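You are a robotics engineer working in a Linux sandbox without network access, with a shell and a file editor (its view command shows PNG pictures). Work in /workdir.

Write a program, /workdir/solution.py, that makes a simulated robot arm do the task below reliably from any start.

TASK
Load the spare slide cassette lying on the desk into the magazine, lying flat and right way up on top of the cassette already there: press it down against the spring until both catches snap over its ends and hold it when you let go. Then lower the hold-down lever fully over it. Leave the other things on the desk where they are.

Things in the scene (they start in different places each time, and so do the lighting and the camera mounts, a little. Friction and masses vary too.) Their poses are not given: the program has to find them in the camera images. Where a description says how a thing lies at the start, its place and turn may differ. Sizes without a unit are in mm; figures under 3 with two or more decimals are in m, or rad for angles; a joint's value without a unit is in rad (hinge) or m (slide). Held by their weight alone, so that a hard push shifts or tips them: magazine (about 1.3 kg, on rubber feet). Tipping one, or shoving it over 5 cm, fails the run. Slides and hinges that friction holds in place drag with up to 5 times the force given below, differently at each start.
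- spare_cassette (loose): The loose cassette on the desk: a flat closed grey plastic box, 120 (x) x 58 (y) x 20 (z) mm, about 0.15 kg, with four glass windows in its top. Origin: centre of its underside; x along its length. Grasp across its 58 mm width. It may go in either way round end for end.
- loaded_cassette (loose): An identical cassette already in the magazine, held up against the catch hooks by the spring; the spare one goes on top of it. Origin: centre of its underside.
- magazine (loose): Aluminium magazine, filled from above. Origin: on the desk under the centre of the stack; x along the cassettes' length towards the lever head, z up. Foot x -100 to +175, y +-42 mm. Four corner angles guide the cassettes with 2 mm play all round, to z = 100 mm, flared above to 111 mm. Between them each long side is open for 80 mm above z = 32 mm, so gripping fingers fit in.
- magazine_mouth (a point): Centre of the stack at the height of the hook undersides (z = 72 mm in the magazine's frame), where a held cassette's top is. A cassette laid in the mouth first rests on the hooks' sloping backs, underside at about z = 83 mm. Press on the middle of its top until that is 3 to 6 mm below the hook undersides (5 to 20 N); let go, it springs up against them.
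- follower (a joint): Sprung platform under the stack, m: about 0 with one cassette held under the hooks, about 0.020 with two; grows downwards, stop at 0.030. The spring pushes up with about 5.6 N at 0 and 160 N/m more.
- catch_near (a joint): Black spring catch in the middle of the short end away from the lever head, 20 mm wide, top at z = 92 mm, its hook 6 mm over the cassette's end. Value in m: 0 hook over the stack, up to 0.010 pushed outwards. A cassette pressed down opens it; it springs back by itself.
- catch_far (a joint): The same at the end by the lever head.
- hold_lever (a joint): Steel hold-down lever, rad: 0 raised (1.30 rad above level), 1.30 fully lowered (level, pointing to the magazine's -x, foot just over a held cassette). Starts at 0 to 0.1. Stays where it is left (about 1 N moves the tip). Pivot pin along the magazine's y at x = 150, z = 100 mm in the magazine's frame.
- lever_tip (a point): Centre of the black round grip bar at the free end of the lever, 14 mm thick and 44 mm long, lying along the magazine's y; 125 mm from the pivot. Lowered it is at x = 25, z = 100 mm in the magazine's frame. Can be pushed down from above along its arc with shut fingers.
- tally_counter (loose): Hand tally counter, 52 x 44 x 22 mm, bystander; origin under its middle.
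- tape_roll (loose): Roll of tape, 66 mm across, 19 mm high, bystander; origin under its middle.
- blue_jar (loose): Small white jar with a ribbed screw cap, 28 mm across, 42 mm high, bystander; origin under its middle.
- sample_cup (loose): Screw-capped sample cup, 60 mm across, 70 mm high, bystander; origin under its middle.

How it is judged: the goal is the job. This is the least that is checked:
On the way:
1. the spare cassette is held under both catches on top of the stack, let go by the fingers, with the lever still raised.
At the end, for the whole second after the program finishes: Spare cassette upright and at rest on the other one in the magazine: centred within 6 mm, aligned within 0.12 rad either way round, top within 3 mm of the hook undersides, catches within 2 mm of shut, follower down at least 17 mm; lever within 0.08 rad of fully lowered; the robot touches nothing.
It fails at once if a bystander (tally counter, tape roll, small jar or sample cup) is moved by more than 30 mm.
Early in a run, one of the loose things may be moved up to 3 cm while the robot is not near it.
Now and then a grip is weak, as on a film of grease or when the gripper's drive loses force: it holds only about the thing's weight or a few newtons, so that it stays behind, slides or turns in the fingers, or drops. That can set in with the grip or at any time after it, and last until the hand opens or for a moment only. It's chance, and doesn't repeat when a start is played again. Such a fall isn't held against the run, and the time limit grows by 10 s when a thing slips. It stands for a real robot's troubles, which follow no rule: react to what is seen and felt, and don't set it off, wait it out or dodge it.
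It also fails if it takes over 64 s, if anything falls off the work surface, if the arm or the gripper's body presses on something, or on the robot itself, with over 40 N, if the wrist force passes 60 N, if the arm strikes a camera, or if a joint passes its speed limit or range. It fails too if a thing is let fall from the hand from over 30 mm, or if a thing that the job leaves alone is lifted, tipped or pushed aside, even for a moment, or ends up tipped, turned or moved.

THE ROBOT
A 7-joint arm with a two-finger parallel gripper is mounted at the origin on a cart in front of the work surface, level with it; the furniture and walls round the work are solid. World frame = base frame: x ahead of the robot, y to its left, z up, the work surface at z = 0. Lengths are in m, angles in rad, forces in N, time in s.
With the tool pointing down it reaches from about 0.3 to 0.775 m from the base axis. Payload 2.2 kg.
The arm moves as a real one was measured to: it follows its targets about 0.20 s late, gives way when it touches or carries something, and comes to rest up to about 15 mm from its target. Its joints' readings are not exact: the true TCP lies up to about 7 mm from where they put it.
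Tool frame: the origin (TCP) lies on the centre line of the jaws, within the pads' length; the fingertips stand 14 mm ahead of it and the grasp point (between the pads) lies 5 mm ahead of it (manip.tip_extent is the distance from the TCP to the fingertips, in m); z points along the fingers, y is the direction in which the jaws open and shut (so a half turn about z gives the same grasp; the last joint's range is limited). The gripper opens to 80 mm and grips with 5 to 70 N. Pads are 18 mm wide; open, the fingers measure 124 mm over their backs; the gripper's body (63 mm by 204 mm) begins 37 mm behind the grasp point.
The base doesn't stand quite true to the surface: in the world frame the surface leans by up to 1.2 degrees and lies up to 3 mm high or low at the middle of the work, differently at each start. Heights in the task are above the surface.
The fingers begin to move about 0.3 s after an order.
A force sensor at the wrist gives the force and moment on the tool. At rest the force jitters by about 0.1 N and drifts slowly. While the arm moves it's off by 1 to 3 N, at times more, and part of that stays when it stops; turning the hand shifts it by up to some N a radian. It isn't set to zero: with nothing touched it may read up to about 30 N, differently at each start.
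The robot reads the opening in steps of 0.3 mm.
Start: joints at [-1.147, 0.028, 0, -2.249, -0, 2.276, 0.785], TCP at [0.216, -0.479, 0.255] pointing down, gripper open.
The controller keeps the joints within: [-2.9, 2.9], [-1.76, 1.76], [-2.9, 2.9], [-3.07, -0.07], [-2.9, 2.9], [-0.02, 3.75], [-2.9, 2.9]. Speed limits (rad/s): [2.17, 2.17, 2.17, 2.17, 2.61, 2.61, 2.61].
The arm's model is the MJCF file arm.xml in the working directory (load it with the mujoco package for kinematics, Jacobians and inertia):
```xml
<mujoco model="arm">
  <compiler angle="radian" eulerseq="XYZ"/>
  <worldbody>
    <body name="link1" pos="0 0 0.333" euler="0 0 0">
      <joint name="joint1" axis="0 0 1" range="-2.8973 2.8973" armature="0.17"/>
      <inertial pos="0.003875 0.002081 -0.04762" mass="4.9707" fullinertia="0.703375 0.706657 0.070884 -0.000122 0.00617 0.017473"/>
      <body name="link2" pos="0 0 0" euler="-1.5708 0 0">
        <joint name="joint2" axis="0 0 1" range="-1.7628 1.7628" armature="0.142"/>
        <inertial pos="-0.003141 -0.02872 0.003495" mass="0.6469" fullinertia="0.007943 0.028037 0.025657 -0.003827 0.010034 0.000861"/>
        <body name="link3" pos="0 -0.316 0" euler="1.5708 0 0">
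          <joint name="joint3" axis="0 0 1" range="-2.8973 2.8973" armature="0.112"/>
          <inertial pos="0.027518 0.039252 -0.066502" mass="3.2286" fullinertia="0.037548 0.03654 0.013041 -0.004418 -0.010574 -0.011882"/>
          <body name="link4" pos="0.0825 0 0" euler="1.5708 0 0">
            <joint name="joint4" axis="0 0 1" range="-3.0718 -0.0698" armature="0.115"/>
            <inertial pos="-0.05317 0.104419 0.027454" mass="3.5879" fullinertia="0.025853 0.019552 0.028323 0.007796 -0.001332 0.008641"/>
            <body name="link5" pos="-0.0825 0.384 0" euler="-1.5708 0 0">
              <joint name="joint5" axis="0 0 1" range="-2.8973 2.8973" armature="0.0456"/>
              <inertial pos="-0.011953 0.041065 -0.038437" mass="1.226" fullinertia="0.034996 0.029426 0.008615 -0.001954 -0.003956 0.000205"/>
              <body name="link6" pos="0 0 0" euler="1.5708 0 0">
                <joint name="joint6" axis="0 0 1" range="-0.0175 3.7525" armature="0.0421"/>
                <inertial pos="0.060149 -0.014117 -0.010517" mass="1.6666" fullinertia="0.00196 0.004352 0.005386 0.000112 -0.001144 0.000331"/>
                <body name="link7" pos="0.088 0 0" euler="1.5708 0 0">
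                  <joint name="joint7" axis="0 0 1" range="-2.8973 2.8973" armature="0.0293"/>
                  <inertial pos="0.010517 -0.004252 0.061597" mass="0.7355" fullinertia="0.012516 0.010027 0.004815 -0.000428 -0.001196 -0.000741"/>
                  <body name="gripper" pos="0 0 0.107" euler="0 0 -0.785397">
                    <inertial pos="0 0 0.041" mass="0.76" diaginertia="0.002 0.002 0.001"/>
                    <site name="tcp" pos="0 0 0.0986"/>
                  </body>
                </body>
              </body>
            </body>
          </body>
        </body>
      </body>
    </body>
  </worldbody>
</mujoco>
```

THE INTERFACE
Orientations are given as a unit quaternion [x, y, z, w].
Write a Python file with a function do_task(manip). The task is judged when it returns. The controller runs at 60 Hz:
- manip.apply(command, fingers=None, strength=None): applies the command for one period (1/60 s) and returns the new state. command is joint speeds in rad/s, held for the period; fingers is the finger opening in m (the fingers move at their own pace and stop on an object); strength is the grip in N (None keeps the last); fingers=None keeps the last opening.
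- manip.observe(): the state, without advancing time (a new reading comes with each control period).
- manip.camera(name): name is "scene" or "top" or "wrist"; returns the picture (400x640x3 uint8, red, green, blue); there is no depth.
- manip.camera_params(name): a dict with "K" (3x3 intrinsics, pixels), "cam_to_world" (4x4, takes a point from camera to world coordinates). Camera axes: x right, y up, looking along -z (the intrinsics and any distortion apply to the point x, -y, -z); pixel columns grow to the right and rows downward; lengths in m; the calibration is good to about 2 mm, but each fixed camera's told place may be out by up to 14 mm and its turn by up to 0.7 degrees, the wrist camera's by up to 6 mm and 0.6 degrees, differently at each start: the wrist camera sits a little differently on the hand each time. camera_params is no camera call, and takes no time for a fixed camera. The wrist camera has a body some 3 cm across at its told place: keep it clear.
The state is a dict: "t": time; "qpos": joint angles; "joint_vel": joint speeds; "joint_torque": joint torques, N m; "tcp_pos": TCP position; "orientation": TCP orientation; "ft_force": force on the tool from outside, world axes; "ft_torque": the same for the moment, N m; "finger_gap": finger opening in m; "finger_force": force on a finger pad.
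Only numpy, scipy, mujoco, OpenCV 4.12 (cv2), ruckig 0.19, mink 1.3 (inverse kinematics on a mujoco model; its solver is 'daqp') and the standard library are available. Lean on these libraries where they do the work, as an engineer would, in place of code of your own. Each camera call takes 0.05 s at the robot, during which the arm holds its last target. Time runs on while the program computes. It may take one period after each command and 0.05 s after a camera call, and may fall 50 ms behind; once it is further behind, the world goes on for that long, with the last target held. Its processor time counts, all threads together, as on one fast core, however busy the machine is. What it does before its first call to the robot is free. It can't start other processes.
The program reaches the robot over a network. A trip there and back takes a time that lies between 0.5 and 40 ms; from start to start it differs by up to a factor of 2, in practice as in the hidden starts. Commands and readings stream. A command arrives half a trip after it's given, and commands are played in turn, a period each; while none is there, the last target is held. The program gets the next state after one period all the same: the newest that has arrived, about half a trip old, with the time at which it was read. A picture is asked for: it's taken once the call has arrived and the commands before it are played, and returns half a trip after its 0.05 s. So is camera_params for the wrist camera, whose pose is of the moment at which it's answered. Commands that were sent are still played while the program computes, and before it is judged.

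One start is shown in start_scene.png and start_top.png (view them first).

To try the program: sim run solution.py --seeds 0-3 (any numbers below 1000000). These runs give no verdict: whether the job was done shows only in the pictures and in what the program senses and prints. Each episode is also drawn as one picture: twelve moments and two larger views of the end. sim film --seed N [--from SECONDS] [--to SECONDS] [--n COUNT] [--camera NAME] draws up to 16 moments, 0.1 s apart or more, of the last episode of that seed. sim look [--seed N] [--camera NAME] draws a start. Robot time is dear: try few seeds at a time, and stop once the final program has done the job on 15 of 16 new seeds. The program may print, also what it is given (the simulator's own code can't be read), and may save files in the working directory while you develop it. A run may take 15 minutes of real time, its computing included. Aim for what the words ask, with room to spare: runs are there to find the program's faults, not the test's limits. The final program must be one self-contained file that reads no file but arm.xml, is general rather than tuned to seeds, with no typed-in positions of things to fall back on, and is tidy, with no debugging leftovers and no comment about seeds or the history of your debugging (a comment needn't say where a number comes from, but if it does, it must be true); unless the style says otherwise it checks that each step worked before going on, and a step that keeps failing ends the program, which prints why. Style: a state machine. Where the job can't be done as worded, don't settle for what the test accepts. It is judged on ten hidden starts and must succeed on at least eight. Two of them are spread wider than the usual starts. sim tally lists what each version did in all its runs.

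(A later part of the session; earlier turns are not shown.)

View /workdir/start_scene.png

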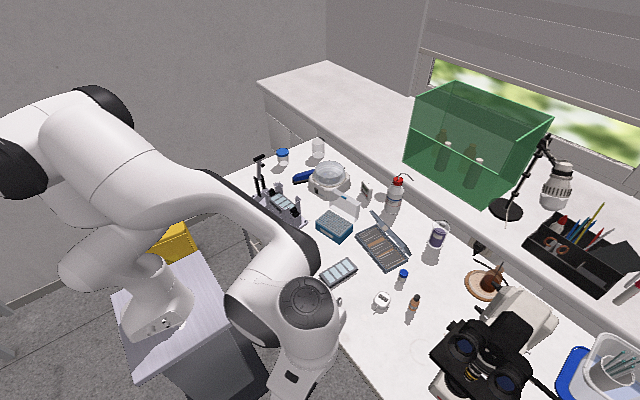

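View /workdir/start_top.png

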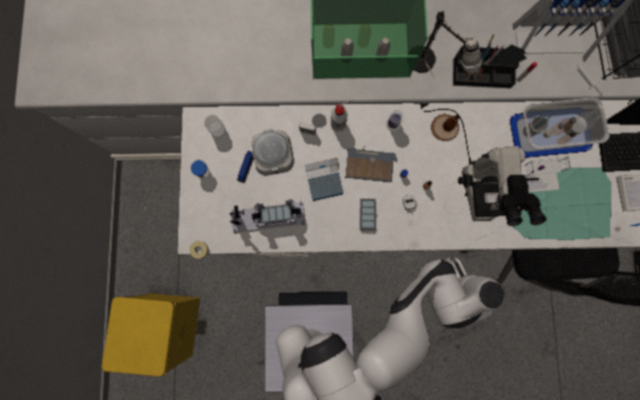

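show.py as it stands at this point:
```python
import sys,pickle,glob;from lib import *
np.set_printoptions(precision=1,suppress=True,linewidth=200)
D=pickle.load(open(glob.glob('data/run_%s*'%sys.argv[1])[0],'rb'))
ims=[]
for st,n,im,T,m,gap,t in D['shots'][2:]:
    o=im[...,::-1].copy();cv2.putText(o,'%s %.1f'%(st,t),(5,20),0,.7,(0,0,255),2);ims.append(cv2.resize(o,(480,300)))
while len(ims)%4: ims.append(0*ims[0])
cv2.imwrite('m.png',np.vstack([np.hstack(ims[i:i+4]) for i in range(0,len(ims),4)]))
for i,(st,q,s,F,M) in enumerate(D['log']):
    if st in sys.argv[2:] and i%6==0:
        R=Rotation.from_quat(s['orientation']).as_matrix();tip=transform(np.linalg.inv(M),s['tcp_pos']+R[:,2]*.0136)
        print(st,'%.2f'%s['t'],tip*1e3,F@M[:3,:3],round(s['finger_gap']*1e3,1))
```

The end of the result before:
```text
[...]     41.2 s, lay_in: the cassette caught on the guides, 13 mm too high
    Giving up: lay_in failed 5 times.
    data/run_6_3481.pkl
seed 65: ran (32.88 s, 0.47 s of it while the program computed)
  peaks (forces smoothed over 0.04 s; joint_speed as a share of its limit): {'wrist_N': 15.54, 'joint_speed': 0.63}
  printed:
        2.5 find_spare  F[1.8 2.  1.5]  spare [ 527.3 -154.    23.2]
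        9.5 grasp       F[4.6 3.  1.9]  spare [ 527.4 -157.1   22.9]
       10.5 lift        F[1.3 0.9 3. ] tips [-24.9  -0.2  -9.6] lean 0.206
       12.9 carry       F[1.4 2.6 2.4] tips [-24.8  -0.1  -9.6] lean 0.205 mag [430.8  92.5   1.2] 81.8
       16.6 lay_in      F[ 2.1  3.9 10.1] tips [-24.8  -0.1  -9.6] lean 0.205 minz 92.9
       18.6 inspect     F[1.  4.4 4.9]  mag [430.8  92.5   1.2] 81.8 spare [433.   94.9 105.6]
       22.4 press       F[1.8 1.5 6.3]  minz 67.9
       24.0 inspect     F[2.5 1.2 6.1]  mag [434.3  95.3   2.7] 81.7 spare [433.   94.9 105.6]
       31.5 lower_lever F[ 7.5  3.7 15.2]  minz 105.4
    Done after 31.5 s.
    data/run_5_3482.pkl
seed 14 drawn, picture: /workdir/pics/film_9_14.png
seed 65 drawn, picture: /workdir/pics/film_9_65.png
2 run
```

```bash
cd /workdir; python show.py 5_ lay_in | awk '$2>14.6'; python show.py 6_ lay_in | awk '$2>19 && $2<20.6'; python - <<'E'
import pickle,glob;from lib import *
ims=[]
for r in ('6_','5_','0_','2_','3_','4_'):
    D=pickle.load(open(glob.glob('data/run_%s*'%r)[0],'rb'));s=[s for s in D['shots'] if s[0]=='lay_in'][0];M=[l[4] for l in D['log'] if l[0]=='lay_in'][0]
    v=View(s[2],D['K'],s[3]@s[4]);o=s[2][...,::-1].copy()
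    for z,hx,hy,c in ((.1,.062,.031,(0,0,255)),(.111,.069,.038,(0,255,0))):
        p=v.project(transform(M,[[hx,hy,z],[hx,-hy,z],[0,-hy,z],[0,hy,z]]));cv2.polylines(o,[p.round().astype('i4')],True,c)
    p=v.project(transform(M,[[.07,.01,.092],[.07,-.01,.092],[.085,-.01,.092],[.085,.01,.092]]));cv2.polylines(o,[p.round().astype('i4')],True,(255,255,0))
    ims.append(cv2.resize(o[:220,170:570],None,fx=1.6,fy=1.6))
cv2.imwrite('m1.png',np.vstack([np.hstack(ims[:3]),np.hstack(ims[3:])]))
E
```

View /workdir/m1.png

View /workdir/m.png

```text
lay_in 14.67 [-25.6   1.  127.3] [-1.2 -0.1 -1.7] 57.6
lay_in 14.77 [-25.6   1.3 126.3] [-1.1 -0.2 -1.8] 57.6
lay_in 14.87 [-25.6   1.5 125.8] [-1.3 -0.4 -1.9] 57.6
lay_in 14.97 [-25.6   1.5 125.8] [-0. -0.  0.] 57.6
lay_in 15.07 [-25.6   1.3 125.7] [ 0.  -0.1  0.2] 57.6
lay_in 15.17 [-25.1   0.7 123.6] [ 0.1 -0.3  0.7] 57.6
lay_in 15.27 [-24.2   0.7 119.5] [ 0.2 -0.6  0.6] 57.6
lay_in 15.37 [-23.8   0.9 115.1] [ 0.1 -0.3  0.2] 57.6
lay_in 15.47 [-23.9   0.5 111. ] [0.8 0.  1.3] 57.6
lay_in 15.57 [-23.2  -1.2 109.8] [0.8 0.6 5.6] 57.6
lay_in 15.67 [-23.4  -0.3 104.9] [ 0.8 -0.3  1.1] 57.6
lay_in 15.77 [-22.9   0.5  99.1] [1.8 0.4 2.1] 57.6
lay_in 15.87 [-21.9   0.1  95.4] [2.2 0.1 2.7] 57.6
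lay_in 15.97 [-21.5  -0.3  94.7] [2.7 0.4 2.7] 57.6
lay_in 16.07 [-21.5  -0.3  94.6] [2.3 0.6 3. ] 57.6
lay_in 16.17 [-21.5  -0.3  94.6] [2.5 0.5 3.2] 57.6
lay_in 16.27 [-21.5  -0.2  94.5] [2.5 0.4 3.5] 57.6
lay_in 16.37 [-21.6  -0.2  94.4] [ 2.7 -0.1  3.9] 57.6
lay_in 16.47 [-21.9   0.   93.8] [ 3.  -0.   3.6] 63.8
lay_in 16.57 [-22.1   0.3  93.2] [3.3 0.3 4.5] 65.8
lay_in 19.08 [-16.7   0.2 130.4] [-0.4 -0.3 -1.1] 57.4
lay_in 19.18 [-16.8   0.1 129.3] [-0.3 -0.4 -1.4] 57.4
lay_in 19.28 [-16.8   0.4 128.6] [-0.3 -0.5 -1. ] 57.4
lay_in 19.38 [-16.8   0.8 127.6] [-0.3 -0.4 -0.9] 57.4
lay_in 19.48 [-16.8   0.9 127. ] [-0.1 -0.5 -0.8] 57.4
lay_in 19.58 [-16.8   0.8 127. ] [-0.  0. -0.] 57.4
lay_in 19.68 [-17.    0.5 126.7] [0.1 0.1 0.1] 57.4
lay_in 19.78 [-17.5   0.2 123.9] [-0.1 -0.   0.3] 57.4
lay_in 19.88 [-17.8   0.3 119.3] [-0.   0.2 -0.2] 57.4
lay_in 19.98 [-17.6   0.4 114.9] [ 0.6 -0.   0.8] 57.4
lay_in 20.08 [-15.7  -0.  112.1] [1.4 0.4 2.1] 57.4
lay_in 20.18 [-15.6  -0.8 111.8] [0.8 2.1 7.1] 57.4
lay_in 20.28 [-15.5  -1.1 111.4] [0.9 2.5 8.2] 57.4
lay_in 20.38 [-15.4  -1.2 110.9] [ 1.8  3.7 11.8] 57.4
lay_in 20.48 [-15.5  -2.1 113.1] [0.  2.  6.8] 57.4
lay_in 20.58 [-15.5  -2.4 114. ] [-0.2  0.2 -0.1] 57.4
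```

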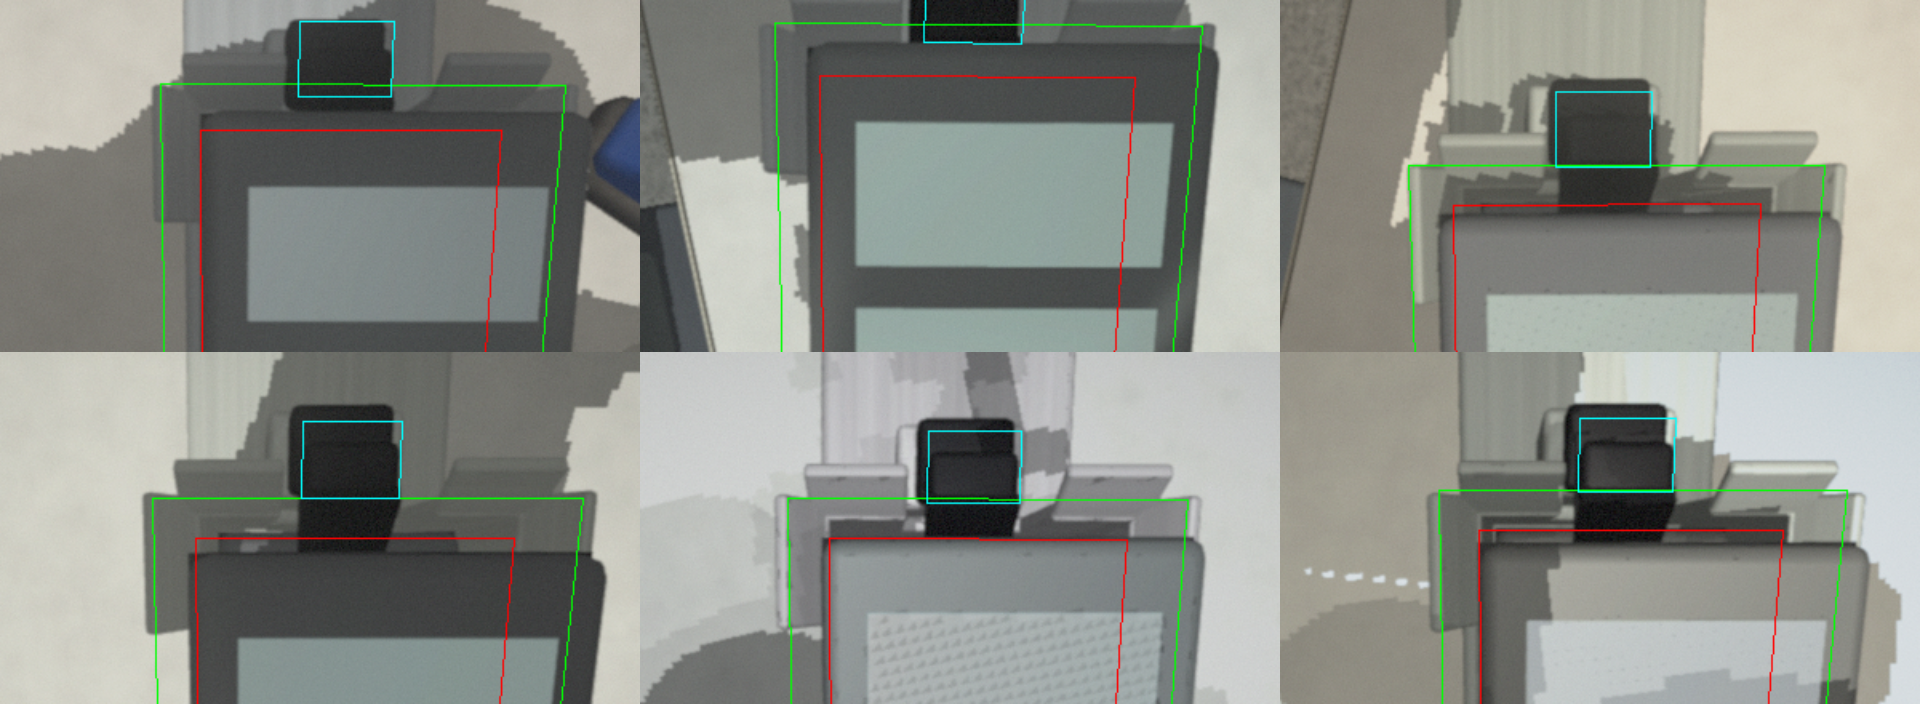

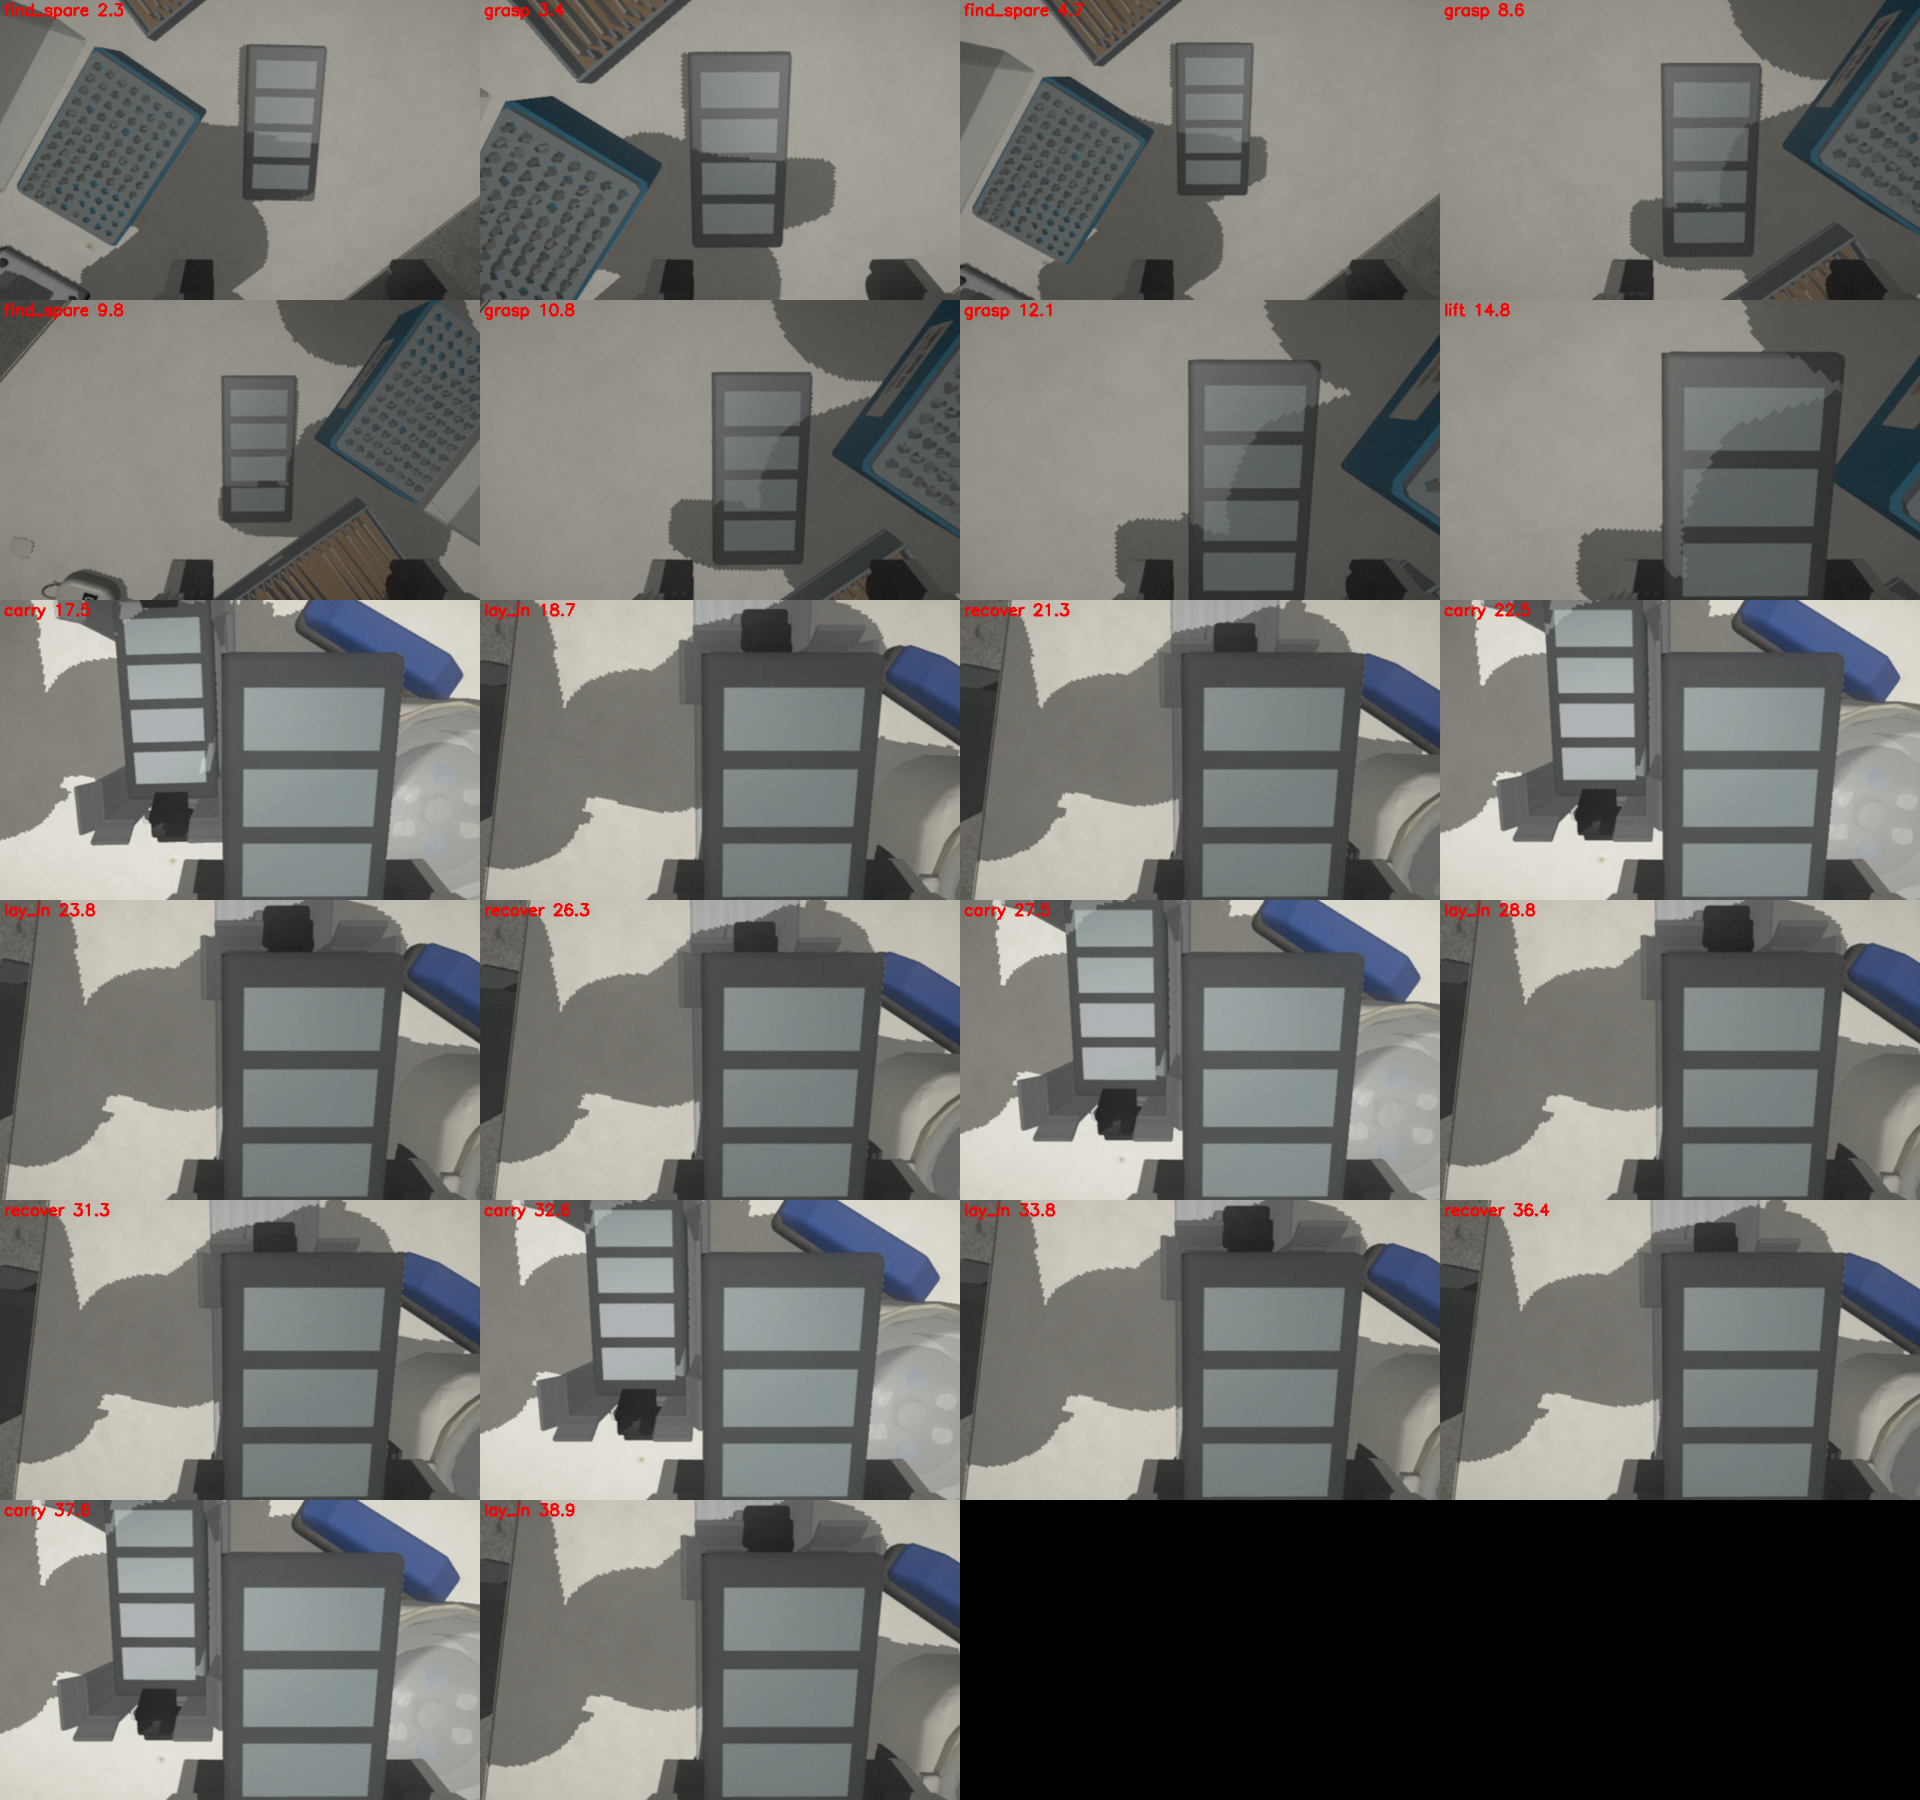

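```bash
cd /workdir; python - <<'E'
import pickle,glob;from lib import *
np.set_printoptions(precision=2,suppress=True,linewidth=200)
ims=[]
for r in ('6_','5_','0_','2_','3_','4_'):
    D=pickle.load(open(glob.glob('data/run_%s*'%r)[0],'rb'));M=[l[4] for l in D['log'] if l[0]=='lay_in'][0]
    for st,k in (('carry',0),('inspect',0),('inspect',1)):
        S=[s for s in D['shots'] if s[0]==st]
        if len(S)<=k: continue
        s=S[k];v=View(s[2],D['K'],s[3]@s[4])
        if st=='carry': v.clear[:,285:]=0
        T,sh,n=fit_cassette(v,M@pose([.001,0,.103 if (st,k)==('inspect',0) else .072]));L=np.linalg.inv(M)@T
        print(r,st,L[:3,3]*1e3,np.degrees(L[:2,2]),round(sh,2),n,'cam',transform(np.linalg.inv(M),v.T[:3,3])*1e3)
        if r in('0_','3_') and (st,k)!=('inspect',0):
            o=cv2.resize((255*(s[2][...,::-1]/255)**.7).astype('u1'),None,fx=2,fy=2,interpolation=cv2.INTER_CUBIC);F=T@pose([0,0,-.072])
            for z,hx,hy,c in ((.072,.06,.029,(0,0,255)),(.111,.0715,.04,(0,255,0))):
                p=v.project(transform(F,[[hx,hy,z],[hx,-hy,z],[-hx,-hy,z],[-hx,hy,z]]))*2+.5;cv2.polylines(o,[p.round().astype('i4')],True,c)
            x0=150 if st=='carry' else 420;ims.append(o[:720,x0:x0+500])
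cv2.imwrite('m1.png',np.hstack(ims))
E
```

View /workdir/m1.png

```text
6_ carry [-0.12  0.04 71.95] [1.5 1. ] 1.0 136 cam [  2.73 -40.92 261.47]
5_ carry [-0.32  0.11 71.88] [0.26 0.88] 1.0 136 cam [  6.18 -67.45 258.88]
5_ inspect [  2.69  -1.83 104.4 ] [ 0.18 -0.03] 1.0 136 cam [ 64.2   32.79 270.97]
5_ inspect [ 3.25 -3.05 73.48] [0.57 0.37] 1.0 136 cam [ 64.33  33.54 271.36]
0_ carry [-0.17  0.13 71.91] [ 0.97 -0.42] 0.89 121 cam [  5.74 -42.93 260.06]
0_ inspect [  1.48  -0.84 102.08] [ 1.01 -0.17] 1.0 136 cam [ 64.88  31.28 272.25]
0_ inspect [ 1.57 -2.36 73.54] [ 0.69 -0.74] 1.0 136 cam [ 66.07  31.8  273.36]
2_ carry [ 0.01  0.   72.  ] [1.95 1.65] 1.0 136 cam [ 22.44 -44.02 255.07]
2_ inspect [  3.05   0.06 102.77] [0.78 1.24] 1.0 136 cam [ 61.52  36.75 271.68]
2_ inspect [ 2.85 -0.31 73.15] [1.89 0.85] 1.0 136 cam [ 61.5   36.86 272.22]
3_ carry [-0.1  -0.01 71.93] [1.61 1.74] 1.0 136 cam [ 11.33 -46.44 264.14]
3_ inspect [  2.    -2.15 102.93] [1.14 0.75] 1.0 136 cam [ 60.85  34.22 277.44]
3_ inspect [ 2.72 -3.19 73.87] [1.48 1.23] 1.0 136 cam [ 60.81  34.48 277.84]
4_ carry [-0.02 -0.05 72.01] [-0.17  0.44] 1.0 136 cam [ 17.19 -44.29 253.97]
4_ inspect [  0.3   -0.07 103.26] [0.24 0.35] 1.0 136 cam [ 58.89  35.49 277.52]
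4_ inspect [ 1.18 -1.37 73.7 ] [-0.48  0.51] 0.99 135 cam [ 58.72  37.4  277.17]
```

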